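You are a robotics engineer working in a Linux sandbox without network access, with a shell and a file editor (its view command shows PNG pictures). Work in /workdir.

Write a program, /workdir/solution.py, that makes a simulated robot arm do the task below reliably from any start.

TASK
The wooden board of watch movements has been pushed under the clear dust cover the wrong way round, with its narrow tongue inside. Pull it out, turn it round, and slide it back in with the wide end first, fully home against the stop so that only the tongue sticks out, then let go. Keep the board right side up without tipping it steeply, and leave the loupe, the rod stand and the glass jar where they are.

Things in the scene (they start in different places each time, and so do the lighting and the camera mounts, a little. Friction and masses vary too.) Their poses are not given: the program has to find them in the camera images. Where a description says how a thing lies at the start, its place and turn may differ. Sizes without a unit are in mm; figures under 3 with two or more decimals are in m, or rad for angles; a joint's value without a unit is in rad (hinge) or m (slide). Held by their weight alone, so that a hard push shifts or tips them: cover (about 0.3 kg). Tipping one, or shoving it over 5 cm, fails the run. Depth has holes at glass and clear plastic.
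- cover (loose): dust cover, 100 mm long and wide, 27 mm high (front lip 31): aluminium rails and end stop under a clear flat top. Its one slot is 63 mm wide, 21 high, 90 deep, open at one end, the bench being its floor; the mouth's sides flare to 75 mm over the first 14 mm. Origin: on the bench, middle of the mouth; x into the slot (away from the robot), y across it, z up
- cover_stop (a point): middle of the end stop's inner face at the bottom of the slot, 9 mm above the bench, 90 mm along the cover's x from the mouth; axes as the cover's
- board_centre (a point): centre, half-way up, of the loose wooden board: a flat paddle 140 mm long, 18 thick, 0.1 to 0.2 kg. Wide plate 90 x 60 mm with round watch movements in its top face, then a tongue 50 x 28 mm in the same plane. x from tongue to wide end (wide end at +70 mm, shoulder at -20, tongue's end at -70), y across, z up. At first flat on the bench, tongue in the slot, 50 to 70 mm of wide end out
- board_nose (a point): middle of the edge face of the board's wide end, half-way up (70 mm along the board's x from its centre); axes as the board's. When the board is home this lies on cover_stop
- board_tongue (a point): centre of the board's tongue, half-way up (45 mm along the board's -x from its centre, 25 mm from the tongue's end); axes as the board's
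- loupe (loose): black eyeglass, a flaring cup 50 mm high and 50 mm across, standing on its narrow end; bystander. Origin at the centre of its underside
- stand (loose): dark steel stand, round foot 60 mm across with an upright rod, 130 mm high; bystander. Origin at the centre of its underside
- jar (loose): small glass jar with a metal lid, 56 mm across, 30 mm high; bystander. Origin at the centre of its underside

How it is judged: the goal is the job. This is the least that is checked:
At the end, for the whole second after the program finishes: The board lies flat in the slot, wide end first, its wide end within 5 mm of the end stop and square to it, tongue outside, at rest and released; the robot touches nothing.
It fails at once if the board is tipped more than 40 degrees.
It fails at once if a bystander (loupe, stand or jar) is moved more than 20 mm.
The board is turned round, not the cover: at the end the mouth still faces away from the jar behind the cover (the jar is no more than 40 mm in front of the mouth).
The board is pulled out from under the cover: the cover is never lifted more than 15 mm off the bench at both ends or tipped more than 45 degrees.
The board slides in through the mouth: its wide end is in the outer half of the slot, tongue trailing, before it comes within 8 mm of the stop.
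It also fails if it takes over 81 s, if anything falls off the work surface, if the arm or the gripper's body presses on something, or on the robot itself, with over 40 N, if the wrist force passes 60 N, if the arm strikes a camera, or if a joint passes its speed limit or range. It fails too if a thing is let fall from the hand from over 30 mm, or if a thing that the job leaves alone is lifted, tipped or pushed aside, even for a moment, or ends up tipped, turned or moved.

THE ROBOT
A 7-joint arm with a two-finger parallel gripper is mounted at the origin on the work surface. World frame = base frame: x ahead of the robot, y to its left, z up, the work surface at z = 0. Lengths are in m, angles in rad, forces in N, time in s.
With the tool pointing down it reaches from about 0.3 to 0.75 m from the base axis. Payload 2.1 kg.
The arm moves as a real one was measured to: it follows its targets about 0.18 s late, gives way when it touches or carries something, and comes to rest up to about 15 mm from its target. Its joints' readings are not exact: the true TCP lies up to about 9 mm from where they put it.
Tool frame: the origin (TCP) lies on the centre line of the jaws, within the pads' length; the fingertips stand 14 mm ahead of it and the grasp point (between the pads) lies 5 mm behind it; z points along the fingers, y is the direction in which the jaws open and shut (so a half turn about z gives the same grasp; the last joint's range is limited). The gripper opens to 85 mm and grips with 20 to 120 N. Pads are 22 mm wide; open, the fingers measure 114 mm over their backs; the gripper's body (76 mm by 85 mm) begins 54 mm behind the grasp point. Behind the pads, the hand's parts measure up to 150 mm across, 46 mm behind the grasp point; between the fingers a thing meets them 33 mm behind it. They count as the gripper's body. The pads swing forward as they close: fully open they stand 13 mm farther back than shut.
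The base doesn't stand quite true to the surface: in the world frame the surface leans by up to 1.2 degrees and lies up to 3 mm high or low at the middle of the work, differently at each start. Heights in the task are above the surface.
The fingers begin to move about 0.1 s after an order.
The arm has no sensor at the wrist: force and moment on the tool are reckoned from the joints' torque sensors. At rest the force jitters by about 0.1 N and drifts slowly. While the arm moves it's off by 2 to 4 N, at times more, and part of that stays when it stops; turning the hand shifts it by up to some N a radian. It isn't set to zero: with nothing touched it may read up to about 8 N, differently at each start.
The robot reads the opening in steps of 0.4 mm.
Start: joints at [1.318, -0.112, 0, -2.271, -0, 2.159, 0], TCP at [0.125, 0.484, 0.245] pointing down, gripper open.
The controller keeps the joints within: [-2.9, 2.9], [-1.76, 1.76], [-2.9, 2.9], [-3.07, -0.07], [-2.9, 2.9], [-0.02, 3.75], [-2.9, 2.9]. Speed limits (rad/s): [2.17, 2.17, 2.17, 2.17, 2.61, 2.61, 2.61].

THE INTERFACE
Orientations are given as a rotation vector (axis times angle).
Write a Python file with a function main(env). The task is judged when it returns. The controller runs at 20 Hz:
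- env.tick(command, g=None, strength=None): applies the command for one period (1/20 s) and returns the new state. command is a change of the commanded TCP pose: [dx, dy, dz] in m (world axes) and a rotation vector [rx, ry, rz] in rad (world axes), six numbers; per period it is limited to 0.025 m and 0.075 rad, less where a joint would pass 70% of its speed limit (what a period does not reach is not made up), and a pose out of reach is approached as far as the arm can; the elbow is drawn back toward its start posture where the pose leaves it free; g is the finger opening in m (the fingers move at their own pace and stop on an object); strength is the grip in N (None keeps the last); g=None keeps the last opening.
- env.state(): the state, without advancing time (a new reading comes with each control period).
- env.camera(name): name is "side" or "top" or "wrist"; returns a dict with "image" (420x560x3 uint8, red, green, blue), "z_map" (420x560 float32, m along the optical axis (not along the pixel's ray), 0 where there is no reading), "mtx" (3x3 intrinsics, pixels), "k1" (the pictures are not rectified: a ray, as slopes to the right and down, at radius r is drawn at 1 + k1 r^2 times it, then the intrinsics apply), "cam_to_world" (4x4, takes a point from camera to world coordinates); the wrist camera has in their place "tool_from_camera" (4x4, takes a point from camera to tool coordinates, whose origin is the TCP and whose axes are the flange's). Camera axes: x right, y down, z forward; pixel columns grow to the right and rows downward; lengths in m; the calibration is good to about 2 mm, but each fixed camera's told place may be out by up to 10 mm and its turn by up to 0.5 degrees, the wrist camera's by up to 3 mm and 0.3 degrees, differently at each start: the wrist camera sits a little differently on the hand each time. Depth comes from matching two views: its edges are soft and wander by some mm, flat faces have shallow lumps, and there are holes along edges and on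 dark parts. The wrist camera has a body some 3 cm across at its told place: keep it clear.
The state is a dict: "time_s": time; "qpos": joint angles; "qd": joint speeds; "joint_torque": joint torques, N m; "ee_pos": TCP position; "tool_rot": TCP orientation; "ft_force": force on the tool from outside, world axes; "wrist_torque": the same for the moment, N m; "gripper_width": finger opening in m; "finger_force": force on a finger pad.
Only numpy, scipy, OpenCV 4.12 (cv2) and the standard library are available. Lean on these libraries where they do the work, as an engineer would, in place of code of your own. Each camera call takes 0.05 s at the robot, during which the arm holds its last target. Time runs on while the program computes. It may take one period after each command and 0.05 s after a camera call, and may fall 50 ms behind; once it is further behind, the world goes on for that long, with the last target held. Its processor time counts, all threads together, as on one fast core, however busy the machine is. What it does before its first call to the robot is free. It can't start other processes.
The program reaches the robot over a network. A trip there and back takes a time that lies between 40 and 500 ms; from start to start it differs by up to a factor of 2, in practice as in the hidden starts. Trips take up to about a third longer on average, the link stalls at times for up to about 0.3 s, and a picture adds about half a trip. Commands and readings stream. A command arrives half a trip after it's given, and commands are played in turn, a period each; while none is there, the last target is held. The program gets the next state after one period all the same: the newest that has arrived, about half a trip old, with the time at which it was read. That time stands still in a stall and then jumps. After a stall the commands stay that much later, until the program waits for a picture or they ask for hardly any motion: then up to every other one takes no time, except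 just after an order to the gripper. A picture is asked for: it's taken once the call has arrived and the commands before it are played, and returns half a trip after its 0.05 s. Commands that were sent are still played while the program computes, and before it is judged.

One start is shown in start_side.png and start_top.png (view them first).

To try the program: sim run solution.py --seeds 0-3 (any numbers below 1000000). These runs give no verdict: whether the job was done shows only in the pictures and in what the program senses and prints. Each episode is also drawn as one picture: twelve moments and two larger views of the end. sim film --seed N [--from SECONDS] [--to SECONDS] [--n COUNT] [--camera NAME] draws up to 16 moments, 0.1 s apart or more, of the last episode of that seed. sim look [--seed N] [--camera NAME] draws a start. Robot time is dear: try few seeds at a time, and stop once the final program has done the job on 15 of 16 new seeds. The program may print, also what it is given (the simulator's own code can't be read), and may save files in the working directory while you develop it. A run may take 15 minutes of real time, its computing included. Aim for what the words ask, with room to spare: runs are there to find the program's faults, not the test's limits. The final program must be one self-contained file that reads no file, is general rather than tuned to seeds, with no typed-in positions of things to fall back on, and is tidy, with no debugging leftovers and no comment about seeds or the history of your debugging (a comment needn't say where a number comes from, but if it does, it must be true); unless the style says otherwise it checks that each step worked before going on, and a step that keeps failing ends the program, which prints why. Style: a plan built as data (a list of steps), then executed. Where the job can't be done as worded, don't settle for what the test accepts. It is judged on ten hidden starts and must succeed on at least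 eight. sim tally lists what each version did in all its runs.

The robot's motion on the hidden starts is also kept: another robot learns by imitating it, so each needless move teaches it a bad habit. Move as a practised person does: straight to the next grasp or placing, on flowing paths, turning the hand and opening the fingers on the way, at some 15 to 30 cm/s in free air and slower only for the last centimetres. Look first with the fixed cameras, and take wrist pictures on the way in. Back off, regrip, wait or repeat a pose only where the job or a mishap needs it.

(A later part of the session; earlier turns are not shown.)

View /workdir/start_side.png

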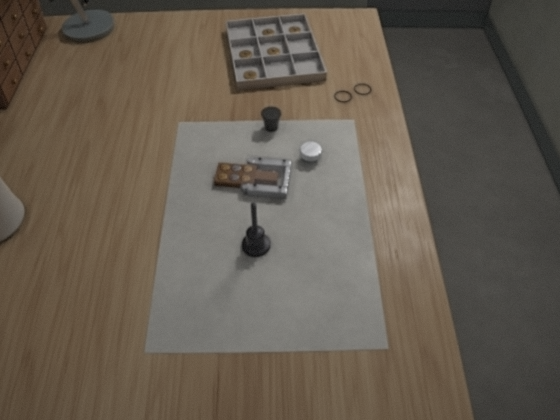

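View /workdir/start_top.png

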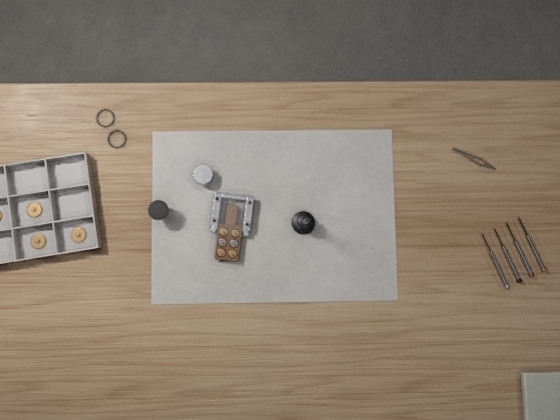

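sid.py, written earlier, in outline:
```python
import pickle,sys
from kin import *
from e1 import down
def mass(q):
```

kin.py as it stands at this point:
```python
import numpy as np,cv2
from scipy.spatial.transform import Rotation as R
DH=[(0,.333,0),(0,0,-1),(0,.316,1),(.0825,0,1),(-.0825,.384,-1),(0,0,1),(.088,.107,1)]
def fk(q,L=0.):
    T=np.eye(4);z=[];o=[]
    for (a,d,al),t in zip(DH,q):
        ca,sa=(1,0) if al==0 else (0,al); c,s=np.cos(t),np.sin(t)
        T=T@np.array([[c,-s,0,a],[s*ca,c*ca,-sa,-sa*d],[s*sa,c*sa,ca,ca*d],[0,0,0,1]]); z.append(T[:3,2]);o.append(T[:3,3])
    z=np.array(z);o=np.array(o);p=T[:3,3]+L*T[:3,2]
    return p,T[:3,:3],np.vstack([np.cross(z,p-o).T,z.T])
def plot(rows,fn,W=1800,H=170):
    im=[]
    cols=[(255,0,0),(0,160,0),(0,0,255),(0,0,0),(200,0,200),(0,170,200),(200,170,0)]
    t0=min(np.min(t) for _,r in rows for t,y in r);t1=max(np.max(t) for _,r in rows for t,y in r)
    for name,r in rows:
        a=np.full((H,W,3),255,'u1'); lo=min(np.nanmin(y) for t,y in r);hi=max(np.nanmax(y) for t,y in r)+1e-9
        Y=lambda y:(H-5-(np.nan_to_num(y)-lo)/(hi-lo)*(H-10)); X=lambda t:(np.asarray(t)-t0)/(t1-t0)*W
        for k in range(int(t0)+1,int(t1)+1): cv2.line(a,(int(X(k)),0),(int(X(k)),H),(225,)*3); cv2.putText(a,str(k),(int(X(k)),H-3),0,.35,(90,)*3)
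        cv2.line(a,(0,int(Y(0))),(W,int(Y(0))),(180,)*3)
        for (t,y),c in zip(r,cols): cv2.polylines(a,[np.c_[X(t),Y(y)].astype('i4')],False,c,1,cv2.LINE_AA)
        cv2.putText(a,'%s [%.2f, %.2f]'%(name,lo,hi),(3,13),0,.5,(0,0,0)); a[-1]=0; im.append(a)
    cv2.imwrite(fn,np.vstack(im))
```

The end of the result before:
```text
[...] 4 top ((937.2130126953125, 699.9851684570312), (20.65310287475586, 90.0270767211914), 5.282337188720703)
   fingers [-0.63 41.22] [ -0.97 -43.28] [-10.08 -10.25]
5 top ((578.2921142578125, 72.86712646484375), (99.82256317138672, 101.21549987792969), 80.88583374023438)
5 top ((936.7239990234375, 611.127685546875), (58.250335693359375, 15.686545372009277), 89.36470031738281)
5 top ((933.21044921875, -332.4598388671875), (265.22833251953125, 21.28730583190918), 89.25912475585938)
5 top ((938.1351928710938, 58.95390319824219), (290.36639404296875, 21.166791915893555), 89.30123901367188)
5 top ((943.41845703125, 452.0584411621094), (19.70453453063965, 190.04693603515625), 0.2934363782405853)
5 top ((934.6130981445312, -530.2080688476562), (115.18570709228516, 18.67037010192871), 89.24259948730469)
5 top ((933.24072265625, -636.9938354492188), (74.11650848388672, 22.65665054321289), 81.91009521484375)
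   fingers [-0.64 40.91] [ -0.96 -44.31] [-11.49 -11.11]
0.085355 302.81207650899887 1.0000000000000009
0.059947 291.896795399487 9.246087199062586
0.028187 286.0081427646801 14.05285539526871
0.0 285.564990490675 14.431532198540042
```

```bash
cd /workdir; cat > solution.py <<'E'
"""Pull the board from under the dust cover, turn it round and slide it home, wide end first.

The slot points roughly away from the base, so the last joint has no room for the half turn in
one grip. The board gets one quarter turn held by its wide end and the other held by its tongue,
which is also the grip that pushes it home. PLAN, at the end of the file, lists the steps.

Poses on the bench are arrays (x, y, yaw). Units are m, rad, N and s.
"""
from collections import deque, namedtuple

import cv2
import numpy as np
from scipy.ndimage import convolve1d, gaussian_filter1d, map_coordinates
from scipy.optimize import least_squares
from scipy.spatial.distance import cdist
from scipy.spatial.transform import Rotation

cv2.setNumThreads(1)

# Things, in their own frames. Outlines are lists of upright faces, (from, to, low z, high z),
# running anticlockwise.
NOSE_X, SHOULDER_X, TAIL_X = 0.070, -0.020, -0.070
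PLATE_WIDTH, TONGUE_WIDTH, BOARD_HEIGHT = 0.060, 0.028, 0.018
BOARD_CORNERS = [(NOSE_X, PLATE_WIDTH / 2), (SHOULDER_X, PLATE_WIDTH / 2),
                 (SHOULDER_X, TONGUE_WIDTH / 2), (TAIL_X, TONGUE_WIDTH / 2)]
BOARD_CORNERS += [(x, -y) for x, y in reversed(BOARD_CORNERS)]
BOARD_OUTLINE = [(BOARD_CORNERS[i - 1], BOARD_CORNERS[i], 0.0, BOARD_HEIGHT) for i in range(8)]
COVER_SIZE, COVER_HEIGHT, SLOT_DEPTH = 0.100, 0.027, 0.090
LID_OUTLINE = [((0.014, -0.05), (0.1, -0.05), 0.021, COVER_HEIGHT),
               ((0.1, -0.05), (0.1, 0.05), 0.021, COVER_HEIGHT),
               ((0.1, 0.05), (0.014, 0.05), 0.021, COVER_HEIGHT),
               ((-0.0013, 0.05), (-0.0013, -0.05), 0.025, 0.025)]

# Places along the cover's x, heights above the bench, speeds and tolerances.
PLATE_GRIP_X = -0.028               # the hand, at the first grip
TURN_X = -0.105                     # the board's centre, between the two quarter turns
HOME_X = SLOT_DEPTH - NOSE_X        # the board's centre, at the end
TONGUE_GRIP_X = -0.050              # the hand at the second grip, along the board's x
TIP_CLEARANCE, CARRY_LIFT, HOP_HEIGHT, LOOK_HEIGHT, TRAVEL_HEIGHT = 0.004, 0.008, 0.05, 0.09, 0.18
FAST, BRISK, GENTLE, CREEP, TURN_RATE = 0.30, 0.16, 0.06, 0.02, 1.35
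GRIP_FORCE, FORCE_LIMIT = 80.0, 25.0
HOME_TOLERANCE, SQUARE_TOLERANCE = 0.0025, 0.04
PERIOD = 0.05


class StepFailed(Exception):
    """A step did not have the result it should."""


def require(condition, reason):
    if not condition:
        raise StepFailed(reason)


# ---------------------------------------------------------------- geometry

def turn(yaw):
    return np.array([[np.cos(yaw), -np.sin(yaw)], [np.sin(yaw), np.cos(yaw)]])


def offset(frame, x=0.0, y=0.0, yaw=0.0):
    """The pose that is (x, y, yaw) as seen from the pose `frame`."""
    return np.r_[frame[:2] + turn(frame[2]) @ (x, y), frame[2] + yaw]


def relative(frame, pose):
    """`pose` as seen from `frame`."""
    yaw = (pose[2] - frame[2] + np.pi) % (2 * np.pi) - np.pi
    return np.r_[turn(-frame[2]) @ (pose[:2] - frame[:2]), yaw]


def transform(position, rotvec=(0, 0, 0)):
    matrix = np.eye(4)
    matrix[:3, :3] = Rotation.from_rotvec(rotvec).as_matrix()
    matrix[:3, 3] = position
    return matrix


def difference(goal, start):
    """The shift and rotation vector, in world axes, from one 4x4 pose to another."""
    rotation = Rotation.from_matrix(goal[:3, :3] @ start[:3, :3].T)
    return np.r_[goal[:3, 3] - start[:3, 3], rotation.as_rotvec()]


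def displaced(pose, change):
    """A 4x4 pose after a shift and rotation vector in world axes."""
    result = transform(pose[:3, 3] + change[:3], change[3:])
    result[:3, :3] = result[:3, :3] @ pose[:3, :3]
    return result


def tip_reach(opening):
    """How far the fingertips stand ahead of the TCP at this opening."""
    return np.interp(opening, [0.0, 0.028, 0.060, 0.085], [0.014, 0.0135, 0.009, 0.001])


# ---------------------------------------------------------------- vision

class View:
    """A picture with its camera's pose; `level` puts that pose in the bench's frame."""

    def __init__(self, shot, pose):
        self.image, self.depth = shot["image"], shot["z_map"]
        self.matrix, self.distortion = shot["mtx"], np.array([shot["k1"], 0, 0, 0])
        self.pose = pose

    def level(self, bench):
        self.pose = np.linalg.inv(bench) @ self.pose
        return self

    def rays(self, pixels):
        pixels = np.asarray(pixels, float).reshape(-1, 1, 2)
        slopes = cv2.undistortPoints(pixels, self.matrix, self.distortion)[:, 0]
        return np.c_[slopes, np.ones(len(slopes))] @ self.pose[:3, :3].T

    def at_height(self, pixels, z):
        """Where, in x and y, the pixels' rays reach the height z."""
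        rays, eye = self.rays(pixels), self.pose[:3, 3]
        return (eye + rays * (z - eye[2]) / rays[:, 2:])[:, :2]

    def cloud(self, stride=5):
        rows, columns = np.array(np.nonzero(self.depth[::stride, ::stride])) * stride
        rays = self.rays(np.c_[columns, rows])
        return self.pose[:3, 3] + rays * self.depth[rows, columns, None]

    def sample(self, layer, points):
        """The values of a picture-sized layer where the points appear; NaN outside it."""
        local = (points - self.pose[:3, 3]) @ self.pose[:3, :3]
        slopes = local[..., :2] / local[..., 2:]
        slopes *= 1 + self.distortion[0] * np.minimum((slopes ** 2).sum(-1, keepdims=True), 1)
        pixels = slopes * self.matrix.diagonal()[:2] + self.matrix[:2, 2]
        return map_coordinates(layer, [pixels[..., 1], pixels[..., 0]], order=1, cval=np.nan)

    def holes(self):
        """1 in patches without depth, such as the clear lid."""
        missing = (self.depth == 0).astype(np.uint8)
        return cv2.morphologyEx(missing, cv2.MORPH_OPEN, np.ones((3, 3), np.uint8))

    def redness(self):
        """About 1 higher on the board's wood than on grey things."""
        red, green, blue = cv2.split(cv2.GaussianBlur(self.image.astype(np.float32), (0, 0), 0.8))
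        return 6 * (red - blue) / (red + green + blue + 60)


def fit_bench(view, centre, radius):
    """World-from-bench transform, from the depth round `centre`."""
    points = view.cloud()
    points = points[np.linalg.norm(points[:, :2] - centre, axis=1) < radius]
    require(len(points) > 300, "too little of the bench is in view")
    design = np.c_[points[:, :2], np.ones(len(points))]
    flat = np.abs(points[:, 2] - np.median(points[:, 2])) < 0.008
    for _ in range(4):
        plane = np.linalg.lstsq(design[flat], points[flat, 2], rcond=None)[0]
        heights = points[:, 2] - design @ plane
        flat = np.abs(heights) < 2.5 * heights[flat].std()
    return transform((0, 0, plane[2]), (plane[1], -plane[0], 0))


def silhouette(outline, eye):
    """Points, with outward normals, along an outline as it is seen from above `eye`."""
    points, normals = [], []
    for start, end, low, high in outline:
        along = np.subtract(end, start)
        length = np.linalg.norm(along)
        normal = np.array([along[1], -along[0]]) / length
        z = low if normal @ (eye - start) > 0 else high
        for distance in np.arange(0.004, length - 0.003, 0.002):
            points.append([*(start + along * distance / length), z])
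            normals.append(normal)
    return np.array(points), np.array(normals)


def fit_outline(view, layer, outline, pose, reaches, name):
    """Refine a pose until the outline lies on the edges where `layer` falls off outwards.

    Each entry of `reaches` is one pass, which seeks edges that far to either side.
    """
    for reach in reaches:
        eye = relative(pose, np.r_[view.pose[:2, 3], 0])[:2]
        points, normals = silhouette(outline, eye)
        steps = np.linspace(-reach, reach, 41)
        probes = points[:, None] + steps[:, None] * np.pad(normals, ((0, 0), (0, 1)))[:, None]
        probes[..., :2] = probes[..., :2] @ turn(pose[2]).T + pose[:2]
        fall = -gaussian_filter1d(view.sample(layer, probes), 2, order=1, mode="nearest")
        fall *= np.abs(steps - steps[fall.argmax(1), None]) < 0.3 * reach
        seen = fall.sum(1) > 0.2
        require(seen.sum() >= 25, f"the {name}'s outline is not where it was expected")
        weights = np.maximum(fall[seen], 0) ** 2
        found = weights @ steps / weights.sum(1)
        (x, y, _), (nx, ny) = points[seen].T, normals[seen].T
        design = np.c_[nx, ny, x * ny - y * nx]
        fit = least_squares(lambda change: design @ change - 1e3 * found, np.zeros(3),
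                            jac=lambda _: design.copy(), loss="cauchy", f_scale=150 * reach,
                            x_scale=(1, 1, 25), ftol=1e-4)
        pose = offset(pose, *fit.x / 1e3)
    support = np.abs(design[np.abs(fit.fun) < 300 * reach, :2]).sum(0)
    require(support.min() >= 6, f"too little of the {name}'s outline is in view")
    return pose


def fit_cover(view, guess, reaches):
    return fit_outline(view, view.holes().astype(np.float32), LID_OUTLINE, guess, reaches, "cover")


def fit_board(view, guess):
    return fit_outline(view, view.redness(), BOARD_OUTLINE, guess, (0.014, 0.006, 0.003), "board")


def find_cover(view):
    """Rough pose of the cover from above: the square of its size that has no depth."""
    squares = []
    for contour in cv2.findContours(view.holes(), cv2.RETR_EXTERNAL, cv2.CHAIN_APPROX_SIMPLE)[0]:
        if cv2.contourArea(contour) > 200:
            rim = view.at_height(contour, COVER_HEIGHT).astype(np.float32)
            centre, size, angle = cv2.minAreaRect(rim)
            misfit = np.abs(np.r_[size, np.sqrt(cv2.contourArea(rim))] - COVER_SIZE).sum()
            squares.append((misfit, *centre, np.radians((angle + 45) % 90 - 45)))
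    require(squares and min(squares)[0] < 0.06, "the cover is not in the top picture")
    return offset(np.array(min(squares)[1:]), -COVER_SIZE / 2)


def calibrate_wrist(shot, opening):
    """The wrist camera's mount, corrected across and along the fingers by their open tips."""
    view = View(shot, shot["tool_from_camera"])
    reach, eye = tip_reach(opening), view.pose[:3, 3]
    across = opening / 2 + np.linspace(-0.006, 0.006, 121)
    x, y = np.meshgrid(np.linspace(-0.003, 0.004, 15), across, indexing="ij")
    red = view.image[..., 0].astype(np.float32)
    tips = []
    for side in (1, -1):
        profile = view.sample(red, np.dstack([x, side * y, np.full_like(x, reach)])).mean(0)
        tips.append(side * across[gaussian_filter1d(profile, 3, order=1).argmin()])
    scale = opening / (tips[0] - tips[1])
    shift = (0, scale * (eye[1] - np.mean(tips)) - eye[1], (1 - scale) * (reach - eye[2]))
    require(np.abs(shift).max() < 0.007, "the fingertips are not clear in the wrist picture")
    return transform(shift) @ view.pose


# ---------------------------------------------------------------- arm

Leg = namedtuple("Leg", "pose z speed opening", defaults=[None])


class Arm:
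    """Follows smooth paths over the bench with the tool pointing down.

    The joints are soft and stick, so each target is led by the deflection that overcomes their
    friction, and trimmed by the accumulated distance of the measured pose from the path.
    """

    LINKS = [(0, 0.333, 0), (0, 0, -1), (0, 0.316, 1), (0.0825, 0, 1),      # a, d, quarter twists
             (-0.0825, 0.384, -1), (0, 0, 1), (0.088, 0.107, 1)]
    TOOL_LENGTH = 0.1594
    JOINT_STIFFNESS = np.diag([40.0, 30, 50, 25, 35, 25, 10])
    FLANGE_STIFFNESS = np.diag([400.0, 400, 400, 15, 15, 15])
    FRICTION = np.array([0.7, 1.1, 0.55, 1.0, 0.65, 0.5, 0.45])             # N m
    REVERSAL = 0.001            # joint travel over which the friction lead builds up
    ELBOW_PULL = 0.04
    TRIM_GAIN = 0.08
    TRIM_SPEED = 0.08           # above this speed the measured error says little
    WEIGHTS = np.array([1, 1, 1, 0.12, 0.12, 0.12])                         # makes turns lengths
    BLEND = np.hanning(11) / np.hanning(11).sum()
    DOWN = transform((0, 0, 0), (np.pi, 0, 0))

    def __init__(self, env):
        self.env, self.state = env, env.state()
        self.bench = np.eye(4)
        self.joints = np.array(self.state["qpos"])
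        self.sent = self.target = self.tool()
        self.recent = deque([self.target] * 13, maxlen=13)
        self.trim, self.sliding, self.error = np.zeros(6), np.zeros(7), np.zeros(6)
        self.idle_force = np.array(self.state["ft_force"])

    def tool(self):
        return transform(self.state["ee_pos"], self.state["tool_rot"])

    def on_bench(self, tool=None):
        """Pose on the bench, and height above it, of the measured or the given tool pose."""
        local = np.linalg.inv(self.bench) @ (self.tool() if tool is None else tool)
        return np.r_[local[:2, 3], np.arctan2(local[1, 0], local[0, 0])], local[2, 3]

    def _in_world(self, x, y, yaw, z):
        return self.bench @ transform((x, y, z), (0, 0, yaw)) @ self.DOWN

    def _kinematics(self):
        """Tool pose and the Jacobians at tool and flange, for the modelled joint targets."""
        frame, axes, origins = np.eye(4), [], []
        for (a, d, twist), angle in zip(self.LINKS, self.joints):
            frame = (frame @ transform((a, 0, 0), (twist * np.pi / 2, 0, 0))
                     @ transform((0, 0, d), (0, 0, angle)))
            axes.append(frame[:3, 2])
            origins.append(frame[:3, 3])
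        tool = frame @ transform((0, 0, self.TOOL_LENGTH))
        return tool, *(np.c_[np.cross(axes, end[:3, 3] - origins), axes].T for end in (tool, frame))

    def _friction_lead(self, goal):
        tool, jacobian, flange = self._kinematics()
        inverse = np.linalg.pinv(jacobian)
        elbow = (np.eye(7) - inverse @ jacobian)[:, 2]
        travel = inverse @ difference(goal, tool) - self.ELBOW_PULL * self.joints[2] * elbow
        self.joints += travel
        self.sliding = np.clip(self.sliding + travel / self.REVERSAL, -1, 1)
        stiffness = self.JOINT_STIFFNESS + flange.T @ self.FLANGE_STIFFNESS @ flange
        return jacobian @ np.linalg.solve(stiffness, self.FRICTION * self.sliding)

    def _update_trim(self):
        """Compare the reading with the nearest of the targets that it can be an answer to."""
        tool = self.tool()
        errors = np.array([difference(old, tool) for old in list(self.recent)[:9]]) * self.WEIGHTS
        spans = np.diff(errors, axis=0)
        share = -(errors[:-1] * spans).sum(1) / ((spans ** 2).sum(1) + 1e-12)
        nearest = errors[:-1] + np.clip(share, 0, 1)[:, None] * spans
        error = nearest[np.linalg.norm(nearest, axis=1).argmin()]
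        speed = np.linalg.norm(spans, axis=1).max() / PERIOD
        gain = self.TRIM_GAIN / (1 + (speed / self.TRIM_SPEED) ** 2)
        trim = self.trim * self.WEIGHTS + gain * np.clip(error, -0.005, 0.005)
        self.trim = np.clip(trim, -0.015, 0.015) / self.WEIGHTS

    def tick(self, opening=None):
        """Spend one period on the present target."""
        goal = displaced(self.target, self.trim)
        command = difference(displaced(goal, self._friction_lead(goal)), self.sent)
        command[:3] /= max(1, np.linalg.norm(command[:3]) / 0.024)
        command[3:] /= max(1, np.linalg.norm(command[3:]) / 0.074)
        self.sent = displaced(self.sent, command)
        self.recent.append(self.target)
        last_reading = self.state["time_s"]
        self.state = self.env.tick(command, opening, None if opening is None else GRIP_FORCE)
        if self.state["time_s"] > last_reading:
            self._update_trim()

    def move(self, *legs):
        """Run through the legs without stopping, rounding the corners between them."""
        pose, z = self.on_bench(self.target)
        knots = np.array([[*pose, z]] + [[*leg.pose, leg.z] for leg in legs])
        knots[:, 2] = np.unwrap(knots[:, 2])
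        spans = np.diff(knots, axis=0)
        travel = np.linalg.norm(spans[:, [0, 1, 3]], axis=1) / [leg.speed for leg in legs]
        times = np.r_[0, np.cumsum(np.maximum(travel, np.abs(spans[:, 2]) / TURN_RATE))] / PERIOD
        margin = len(self.BLEND) // 2
        ticks = np.arange(2 - margin, times[-1] + margin)
        path = np.column_stack([np.interp(ticks, times, column) for column in knots.T])
        path = convolve1d(path, self.BLEND, axis=0, mode="nearest")
        openings = {round(start): leg.opening for start, leg in zip(times, legs)}
        for tick, point in zip(ticks, path):
            self.target = self._in_world(*point)
            self.tick(openings.get(tick))
            force = np.linalg.norm(self.state["ft_force"] - self.idle_force)
            if force > FORCE_LIMIT:
                self.target = self.tool()
                for _ in self.recent.copy():
                    self.tick()
                raise StepFailed(f"the hand met {force:.0f} N on its way")

    def settle(self, tolerance, patience=1.5):
        """Let the arm catch up with its target; returns how far from it the arm still is."""
        for _ in range(round(patience / PERIOD)):
            miss = np.linalg.norm(difference(self.target, self.tool()) * self.WEIGHTS)
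            speed = np.linalg.norm(self._kinematics()[1] @ self.state["qd"] * self.WEIGHTS)
            if miss < tolerance and speed < 0.01:
                break
            self.tick()
        return miss

    def await_fingers(self, done, patience=2.0):
        """Hold the command until `done(state)`; returns whether that came about."""
        for _ in range(round(patience / PERIOD)):
            if done(self.state):
                return True
            self.state = self.env.tick(np.zeros(6))
            self.recent.append(self.target)
        return False

    def picture(self, name):
        shot = self.env.camera(name)
        self.state = self.env.state()
        self.recent.extend([self.target] * 4)
        return shot


# ---------------------------------------------------------------- steps

class Job:
    """What is known of the scene, and the steps that act on it."""

    def __init__(self, env):
        self.arm = Arm(env)
        self.mount = None           # tool-from-camera of the wrist camera
        self.cover = self.board = None
        self.side_bench = self.side_cover = None    # as the side camera has them
        self.sense = None           # +1 to turn the board anticlockwise, -1 clockwise
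        self.hold = None            # the hand's pose in the board's frame
        self.hold_z = self.hold_width = None

    def fixed_view(self, name):
        shot = self.arm.picture(name)
        return View(shot, shot["cam_to_world"])

    def wrist_view(self):
        shot = self.arm.picture("wrist")
        return View(shot, self.arm.tool() @ self.mount)

    def carry(self, x, turned, lift, speed, y=0.0):
        """The leg that brings the held board's centre to (x, y) in the cover's frame, with the
        share `turned` of its half turn done."""
        board = offset(self.cover, x, y, np.pi * (1 + self.sense * turned))
        return Leg(offset(board, *self.hold), self.hold_z + lift, speed)

    def check_held(self):
        """Make sure that the board is in the hand, and note where that puts it."""
        width = self.arm.state["gripper_width"]
        require(abs(width - self.hold_width) < 0.004,
                f"the board is not in the hand: the fingers are {1e3 * width:.0f} mm apart")
        self.board = offset(self.arm.on_bench()[0], *relative(self.hold, np.zeros(3)))

    def survey(self):
        """Find the cover with the fixed cameras and choose the freer side for the tongue."""
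        top = self.fixed_view("top")
        self.arm.bench = fit_bench(top, find_cover(top)[:2], 0.22)
        self.cover = fit_cover(top, find_cover(top.level(self.arm.bench)), (0.012, 0.007))
        side = self.fixed_view("side")
        self.side_bench = fit_bench(side, self.cover[:2], 0.22)
        self.side_cover = fit_cover(side.level(self.side_bench), self.cover, (0.04, 0.015, 0.007))
        self.mount = calibrate_wrist(self.arm.picture("wrist"), self.arm.state["gripper_width"])

        points = top.cloud(stride=3)
        tall = points[points[:, 2] > 0.038, :2]
        sides = [offset(self.cover, TURN_X, sense * NOSE_X)[:2] for sense in (1, -1)]
        room = cdist(sides, tall).min(axis=1, initial=1.0)
        self.sense = 1 if room[0] > room[1] else -1

    def approach(self):
        """Swing in above the wide end."""
        above = offset(self.cover, PLATE_GRIP_X)
        back = self.arm.on_bench()[0] - above
        arc = above + back * min(1, 0.07 / np.linalg.norm(back[:2]))
        self.arm.move(Leg(arc, TRAVEL_HEIGHT, FAST), Leg(above, LOOK_HEIGHT, 0.22))
        require(self.arm.settle(0.01) < 0.02, "the hand did not arrive above the board")

    def locate(self):
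        """Measure bench, cover and board with the wrist camera."""
        view = self.wrist_view()
        self.arm.bench = fit_bench(view, offset(self.cover, -0.06)[:2], 0.14)
        self.cover = fit_cover(view.level(self.arm.bench), self.cover, (0.028, 0.01, 0.003))
        self.board = fit_board(view, offset(self.cover, NOSE_X - 0.06, 0, np.pi))
        require(abs(relative(self.cover, self.board)[1]) < 0.008, "the board is not in the slot")

    def grip(self, width, hold, lead_in=()):
        """Come down round the board at `hold` and close on it. A picture taken as the fingers
        set off gives the board's true place, which is returned."""
        arm, hand = self.arm, offset(self.board, *hold)
        z = tip_reach(width) + TIP_CLEARANCE
        opening = min(0.085, width + 0.03)
        arm.move(*lead_in, Leg(hand, z + 0.015, BRISK, opening), Leg(hand, z, GENTLE))
        require(arm.settle(0.0015) < 0.005, "the hand did not get down round the board")
        arm.tick(width - 0.015)
        try:
            self.board = fit_board(self.wrist_view().level(arm.bench), self.board)
            require(arm.await_fingers(lambda state: state["finger_force"] > GRIP_FORCE / 4
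                                      and abs(state["gripper_width"] - width) < 0.003),
                    "the fingers did not close on the board")
        except StepFailed:
            self.release(opening)
            raise
        hand, self.hold_z = arm.on_bench()
        self.hold, self.hold_width = np.r_[relative(self.board, hand)[0], hold[1:]], width

    def release(self, opening):
        self.arm.tick(opening)
        require(self.arm.await_fingers(lambda state: state["gripper_width"] > opening - 0.02),
                "the fingers did not open")

    def grip_plate(self):
        """Take the wide end. The close view of the board also corrects the cover's place."""
        cover_from_board = relative(self.board, self.cover)
        along = relative(self.board, offset(self.cover, PLATE_GRIP_X))[0]
        self.grip(PLATE_WIDTH, (along, 0, np.pi))
        self.cover = offset(self.board, *cover_from_board)

    def pull_and_turn(self):
        """Slide the board out, give it a quarter turn and set it down."""
        start = relative(self.cover, self.board)[0]
        self.arm.move(self.carry(start - 0.012, 0, 0, GENTLE),
                      self.carry(TAIL_X - 0.012, 0, 0, BRISK),
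                      self.carry(TURN_X + 0.008, 0.15, CARRY_LIFT, BRISK),
                      self.carry(TURN_X, 0.38, CARRY_LIFT, BRISK),
                      self.carry(TURN_X, 0.5, -0.001, BRISK))
        self.arm.settle(0.005)
        self.check_held()
        require(self.arm.on_bench()[1] < self.hold_z + 0.005, "the board is not down on the bench")

    def let_go_of_plate(self):
        """Open the fingers, and meanwhile see from the side whether the cover has shifted."""
        self.arm.tick(0.085)
        view = self.fixed_view("side").level(self.side_bench)
        seen = fit_cover(view, self.side_cover, (0.025, 0.007))
        shift = relative(self.side_cover, seen)
        if np.linalg.norm(shift * (1, 1, COVER_SIZE / 2)) > 0.0015:
            self.cover, self.side_cover = offset(self.cover, *shift), seen
        require(relative(self.cover, self.board)[0] < TAIL_X, "the cover came along with the board")
        self.release(0.085)

    def grip_tongue(self):
        """Hop along the board to its tongue, turning the hand back on the way."""
        here = self.arm.on_bench(self.arm.target)[0]
        there = offset(self.board, TONGUE_GRIP_X)
        here[2], there[2] = (self.cover[2] + relative(self.cover, end)[2] for end in (here, there))
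        hop = [Leg(here, HOP_HEIGHT - 0.012, BRISK),
               Leg((here + there) / 2, HOP_HEIGHT, BRISK),
               Leg(there, HOP_HEIGHT - 0.005, BRISK, TONGUE_WIDTH + 0.03)]
        self.grip(TONGUE_WIDTH, (TONGUE_GRIP_X, 0, 0), hop)

    def push_home(self, *lead_in):
        self.arm.move(*lead_in, self.carry(HOME_X - 0.008, 1, 0, 0.09),
                      self.carry(HOME_X, 1, 0, CREEP))
        self.arm.settle(0.001, patience=1.0)
        self.check_held()
        require(relative(self.cover, self.board)[0] > HOME_X - 0.02, "the board stuck on its way in")

    def turn_and_insert(self):
        """Give the board its second quarter turn and slide it in up to the stop."""
        self.push_home(self.carry(TURN_X + 0.003, 0.6, CARRY_LIFT / 2, BRISK),
                       self.carry(TURN_X + 0.01, 0.85, CARRY_LIFT / 2, BRISK),
                       self.carry(-NOSE_X - 0.018, 1, 0.001, BRISK),
                       self.carry(-NOSE_X + 0.018, 1, 0, GENTLE))

    def withdraw(self):
        """Let go of the tongue and rise to where the wrist camera sees the whole slot."""
        self.release(TONGUE_WIDTH + 0.03)
        here = self.arm.on_bench(self.arm.target)[0]
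        self.arm.move(Leg(here, HOP_HEIGHT, BRISK, 0.085), Leg(offset(here, 0.025), 0.13, 0.22))
        self.arm.settle(0.01)

    def confirm_home(self):
        """Measure the board against the cover in one picture."""
        view = self.wrist_view().level(self.arm.bench)
        self.cover = fit_cover(view, self.cover, (0.02, 0.008, 0.003))
        self.board = fit_board(view, self.board)
        x, _, skew = relative(self.cover, self.board)
        report = f"{1e3 * (HOME_X - x):.1f} mm from the stop, {np.degrees(skew):.1f} degrees askew"
        require(HOME_X - x < HOME_TOLERANCE and abs(skew) < SQUARE_TOLERANCE,
                f"the board is {report}")
        print(f"The board is home: {report}.")

    def reseat(self):
        """Take the tongue again and push the board the rest of the way."""
        require(relative(self.cover, self.board)[0] > -NOSE_X + 0.014, "the board missed the slot")
        self.grip(TONGUE_WIDTH, (TONGUE_GRIP_X, 0, 0),
                  [Leg(offset(self.board, TONGUE_GRIP_X), HOP_HEIGHT + 0.01, BRISK)])
        self.push_home()
        self.withdraw()


Step = namedtuple("Step", "name action tries remedy", defaults=[1, None])

PLAN = [
    Step("survey the bench", Job.survey, tries=3),
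    Step("move above the board", Job.approach),
    Step("locate board and cover", Job.locate, tries=3),
    Step("grip the wide end", Job.grip_plate, tries=2),
    Step("pull out and turn", Job.pull_and_turn),
    Step("let go of the wide end", Job.let_go_of_plate, tries=3),
    Step("grip the tongue", Job.grip_tongue, tries=2),
    Step("turn and slide in", Job.turn_and_insert),
    Step("let go and withdraw", Job.withdraw),
    Step("confirm the board is home", Job.confirm_home, tries=3, remedy=Job.reseat),
]


def perform(job, step):
    """Try a step as often as it allows, with its remedy between tries; True if it worked."""
    for attempt in range(1, step.tries + 1):
        try:
            if attempt > 1 and step.remedy:
                step.remedy(job)
            step.action(job)
            return True
        except StepFailed as failure:
            print(f"'{step.name}' failed (try {attempt} of {step.tries}): {failure}.")
    return False


def main(env):
    job = Job(env)
    for step in PLAN:
        if not perform(job, step):
            print("Stopping with the job not done.")
            return
E
cat > fake.py <<'E'
import sys,numpy as np,solution as S
from sid import mass,L
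from kin import *
from multiprocessing import Pool
np.set_printoptions(precision=2,suppress=True,linewidth=200)
Kq=np.diag([40,30,50,25,35,25,10.])*.9;Dq=np.diag([4,6,5,5,3,2,1.])*.95
class Env:
    def __init__(s,seed):
        r=np.random.default_rng(seed);s.q=np.array([1.318,-.112,0,-2.271,0,2.159,0]);s.v=np.zeros(7);s.f=np.zeros(7);s.qc=s.q.copy();s.q0=s.q.copy()
        s.F=np.array([.73,1.13,.6,1.04,.71,.54,.5])*r.uniform(.7,1.35,7);s.b=r.normal(size=7)*[.4,.7,.3,.5,.1,.1,.08];s.d=r.integers(35,56)
        s.p,s.M,_=fk(s.q,L);s.buf=[s.q.copy()]*s.d;s.t=0;s.w=0;s.floor=-1;s.log=[]
    def state(s):
        p,M,_=fk(s.q,L);return dict(time_s=s.t,qpos=s.q.copy(),qd=s.v.copy(),ee_pos=p,tool_rot=R.from_matrix(M).as_rotvec(),ft_force=np.zeros(3),gripper_width=.06)
    def tick(s,c,g=None,st=None):
        s.p=s.p+c[:3];s.M=R.from_rotvec(c[3:]).as_matrix()@s.M;old=s.qc.copy()
        for k in range(2):
            p,M,J=fk(s.qc,L);P=np.linalg.pinv(J);s.qc=s.qc+P@np.r_[s.p-p,R.from_matrix(s.M@M.T).as_rotvec()]+(k==0)*.028*(np.eye(7)-P@J)@((s.q0-s.qc)*[0,1,1,1,1,1,0])
        s.buf+=list(np.linspace(old,s.qc,11)[1:]);J=fk(s.q,0)[2];p,_,JL=fk(s.q,L);qq=s.q.copy();dt=.005
        K=Kq+J.T@np.diag([400]*3+[15]*3)@J;D=Dq+J.T@np.diag([42]*3+[2.1]*3)@J;M=mass(s.q)+.09*np.eye(7);W=np.linalg.inv(M+dt*D)
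        for _ in range(10):
            pen=s.floor-p[2]-JL[2]@(s.q-qq);fz=max(0,2e4*pen-300*JL[2]@s.v) if pen>0 else 0
            v=W@(M@s.v+dt*(K@(s.buf.pop(0)-s.q)+s.b+s.f+JL[2]*(fz-s.w)))
            for _ in range(2):
                for j in range(7):
                    n=min(max(s.f[j]-v[j]/(dt*W[j,j]),-s.F[j]),s.F[j]);v+=dt*W[:,j]*(n-s.f[j]);s.f[j]=n
            s.v=v;s.q=s.q+dt*v
        s.t+=.05;st=s.state();s.log.append(st);return st
def run(a):
    seed,kw=a
    for k,v in kw.items(): setattr(S.Arm,k,v)
    r=np.random.default_rng(seed+99);e=Env(seed);j=S.Job(e);A=j.arm;j.cover=np.array([r.uniform(.53,.65),r.uniform(-.2,.2),r.uniform(-.3,.3)]);j.board=S.offset(j.cover,.01,0,np.pi);j.sense=r.choice([1,-1]);o={}
    true=j.cover.copy();j.cover=true+np.r_[r.normal(size=2)*.006,.01];j.approach();j.cover=true
    def idle(n):
        for _ in range(n): A.state=e.tick(np.zeros(6));A.recent.append(A.target)
    def loc(s):
        M=R.from_euler('z',-true[2])*R.from_rotvec(s['tool_rot'])*R.from_euler('x',np.pi)
        return np.r_[S.relative(true,s['ee_pos'])[:2],s['ee_pos'][2],M.as_euler('xyz')]*1e3
    def grip(width,hold,lead_in=()):
        hand=S.offset(j.board,*hold);z=S.tip_reach(width)+.004;n=len(e.log)
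        A.move(*lead_in,S.Leg(hand,z+.015,S.BRISK),S.Leg(hand,z,S.GENTLE));t=e.t;A.settle(.0015);k='g%d'%(width*1e3);o[k+'t']=e.t-t;idle(6)
        h,j.hold_z=A.on_bench();o[k+'y']=S.relative(hand,h)[1]*1e3;o[k+'zmin']=(min(s['ee_pos'][2] for s in e.log[n+15:])-z)*1e3;j.hold=np.array(hold);j.hold_width=.06;e.floor=j.hold_z;e.w=1.5
    j.grip=grip;idle(4);j.grip_plate();n=len(e.log);j.pull_and_turn();P=np.array([loc(s) for s in e.log[n:]]);m=np.arange(len(P))<np.argmax(P[:,0]<-95)
    o['out_y']=abs(P[P[:,0]>-50,1]).max();o['out_z']=(P[m,2]-P[0,2]-.1*(P[m,4]-P[0,4])).max()
    e.floor=-1;e.w=0;idle(6);j.grip_tongue();n=len(e.log);j.turn_and_insert();idle(6);P=np.array([loc(s) for s in e.log[n:]]);m=(P[:,0]>-108)&(abs(P[:,5])<300)
    o['in_y']=abs(P[m,1]+.12*P[m,5]).max();o['in_z']=(P[m,2]-P[0,2]-.12*(P[m,4]-P[0,4])).max();o['in_pitch']=abs(P[m,4]-P[0,4]).max();o['end']=P[:,0].max()+30;o['T']=e.t
    return o,[loc(s) for s in e.log]
def ev(kw):
    with Pool(4) as p: r=p.map(run,[(i,kw) for i in range(16)])
    print(kw,'\n   ',' '.join('%s %.1f/%.1f'%(k,np.mean([abs(o[k]) for o,_ in r]),max([o[k] for o,_ in r],key=abs)) for k in r[0][0]));return r
if __name__=='__main__':
    F=S.Arm.FRICTION
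    for kw in [{},dict(FRICTION=F*0),dict(FRICTION=F*.8),dict(FRICTION=F*1.15),dict(TRIM_GAIN=.05),dict(TRIM_GAIN=.12),dict(TRIM_SPEED=.16),dict(TRIM_SPEED=.04),dict(REVERSAL=.0004),dict(REVERSAL=.003),dict(BLEND=np.hanning(15)/7)]: ev(kw)
E
export OMP_NUM_THREADS=1 OPENBLAS_NUM_THREADS=1; time python3 fake.py
```

```text
{} 
    g60t 0.8/1.5 g60y 0.3/1.0 g60zmin 1.2/-2.9 out_y 1.2/2.5 out_z 0.4/1.0 g28t 0.8/1.4 g28y 0.6/1.4 g28zmin 0.8/-1.7 in_y 2.2/3.3 in_z 1.5/2.7 in_pitch 5.8/13.7 end 0.8/2.7 T 17.6/18.9
{'FRICTION': array([0., 0., 0., 0., 0., 0., 0.])} 
    g60t 1.3/1.5 g60y 0.3/-0.7 g60zmin 0.7/1.7 out_y 3.6/7.9 out_z 0.9/1.3 g28t 1.5/1.5 g28y 0.5/1.7 g28zmin 0.3/0.9 in_y 4.1/6.8 in_z 2.6/4.3 in_pitch 19.9/26.9 end 0.7/2.7 T 19.3/20.5
{'FRICTION': array([0.56, 0.88, 0.44, 0.8 , 0.52, 0.4 , 0.36])} 
    g60t 0.8/1.5 g60y 0.2/0.6 g60zmin 0.9/-2.3 out_y 1.6/3.0 out_z 0.5/0.8 g28t 0.9/1.5 g28y 0.3/-0.6 g28zmin 0.3/0.8 in_y 2.4/3.5 in_z 2.1/3.0 in_pitch 8.0/18.1 end 0.6/1.4 T 17.7/19.2
{'FRICTION': array([0.8 , 1.26, 0.63, 1.15, 0.75, 0.57, 0.52])} 
    g60t 1.0/1.5 g60y 0.3/1.1 g60zmin 2.0/-3.7 out_y 1.0/2.3 out_z 0.3/0.6 g28t 1.1/1.5 g28y 1.1/-2.9 g28zmin 1.3/-2.3 in_y 2.2/3.5 in_z 1.0/2.0 in_pitch 4.9/7.9 end 0.9/2.4 T 18.1/19.9
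{'TRIM_GAIN': 0.05} 
    g60t 0.7/1.5 g60y 0.3/1.1 g60zmin 1.5/-3.7 out_y 1.3/2.7 out_z 0.4/0.6 g28t 0.8/1.5 g28y 0.5/1.7 g28zmin 0.7/-1.5 in_y 2.2/3.6 in_z 1.3/2.3 in_pitch 4.8/10.4 end 0.8/1.7 T 17.5/19.1
{'TRIM_GAIN': 0.12} 
    g60t 1.0/1.5 g60y 0.4/-0.9 g60zmin 1.6/-3.6 out_y 1.3/2.6 out_z 0.4/0.9 g28t 1.0/1.5 g28y 0.8/1.8 g28zmin 1.0/-1.8 in_y 2.3/3.6 in_z 1.8/3.3 in_pitch 6.4/13.6 end 0.9/3.1 T 18.2/20.4
{'TRIM_SPEED': 0.16} 
    g60t 0.8/1.5 g60y 0.3/1.0 g60zmin 1.2/-2.6 out_y 1.3/2.5 out_z 0.3/0.7 g28t 0.9/1.5 g28y 0.6/1.6 g28zmin 1.0/-1.8 in_y 2.6/3.8 in_z 2.5/4.4 in_pitch 5.7/13.8 end 0.9/3.0 T 18.0/19.4
{'TRIM_SPEED': 0.04} 
    g60t 0.8/1.5 g60y 0.3/1.0 g60zmin 1.3/-3.1 out_y 1.2/2.4 out_z 0.4/0.6 g28t 0.8/1.5 g28y 0.4/1.1 g28zmin 0.9/-2.0 in_y 2.2/4.1 in_z 1.1/2.1 in_pitch 5.4/10.0 end 0.8/2.2 T 17.7/19.2
{'REVERSAL': 0.0004} 
    g60t 0.7/1.5 g60y 0.3/0.9 g60zmin 1.4/-3.9 out_y 1.3/2.6 out_z 0.4/0.7 g28t 0.9/1.5 g28y 0.5/-1.9 g28zmin 0.7/-1.5 in_y 2.3/3.5 in_z 1.4/3.2 in_pitch 5.7/13.0 end 0.8/2.5 T 17.4/19.1
{'REVERSAL': 0.003} 
    g60t 0.8/1.5 g60y 0.3/0.9 g60zmin 1.1/-2.9 out_y 1.1/2.0 out_z 0.4/0.7 g28t 0.9/1.5 g28y 1.0/-2.0 g28zmin 0.8/-1.9 in_y 2.2/3.9 in_z 1.5/2.4 in_pitch 5.4/11.6 end 0.7/2.2 T 17.7/20.1
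{'BLEND': array([0.  , 0.01, 0.03, 0.06, 0.09, 0.12, 0.14, 0.14, 0.14, 0.12, 0.09, 0.06, 0.03, 0.01, 0.  ])} 
    g60t 0.7/1.5 g60y 0.3/0.9 g60zmin 1.0/-2.2 out_y 1.2/2.5 out_z 0.4/0.6 g28t 0.8/1.5 g28y 0.6/-1.8 g28zmin 0.7/-1.4 in_y 2.3/3.2 in_z 1.4/2.7 in_pitch 5.3/10.4 end 0.7/2.3 T 18.3/20.1

real	0m41.831s
user	2m32.826s
sys	0m0.989s
```

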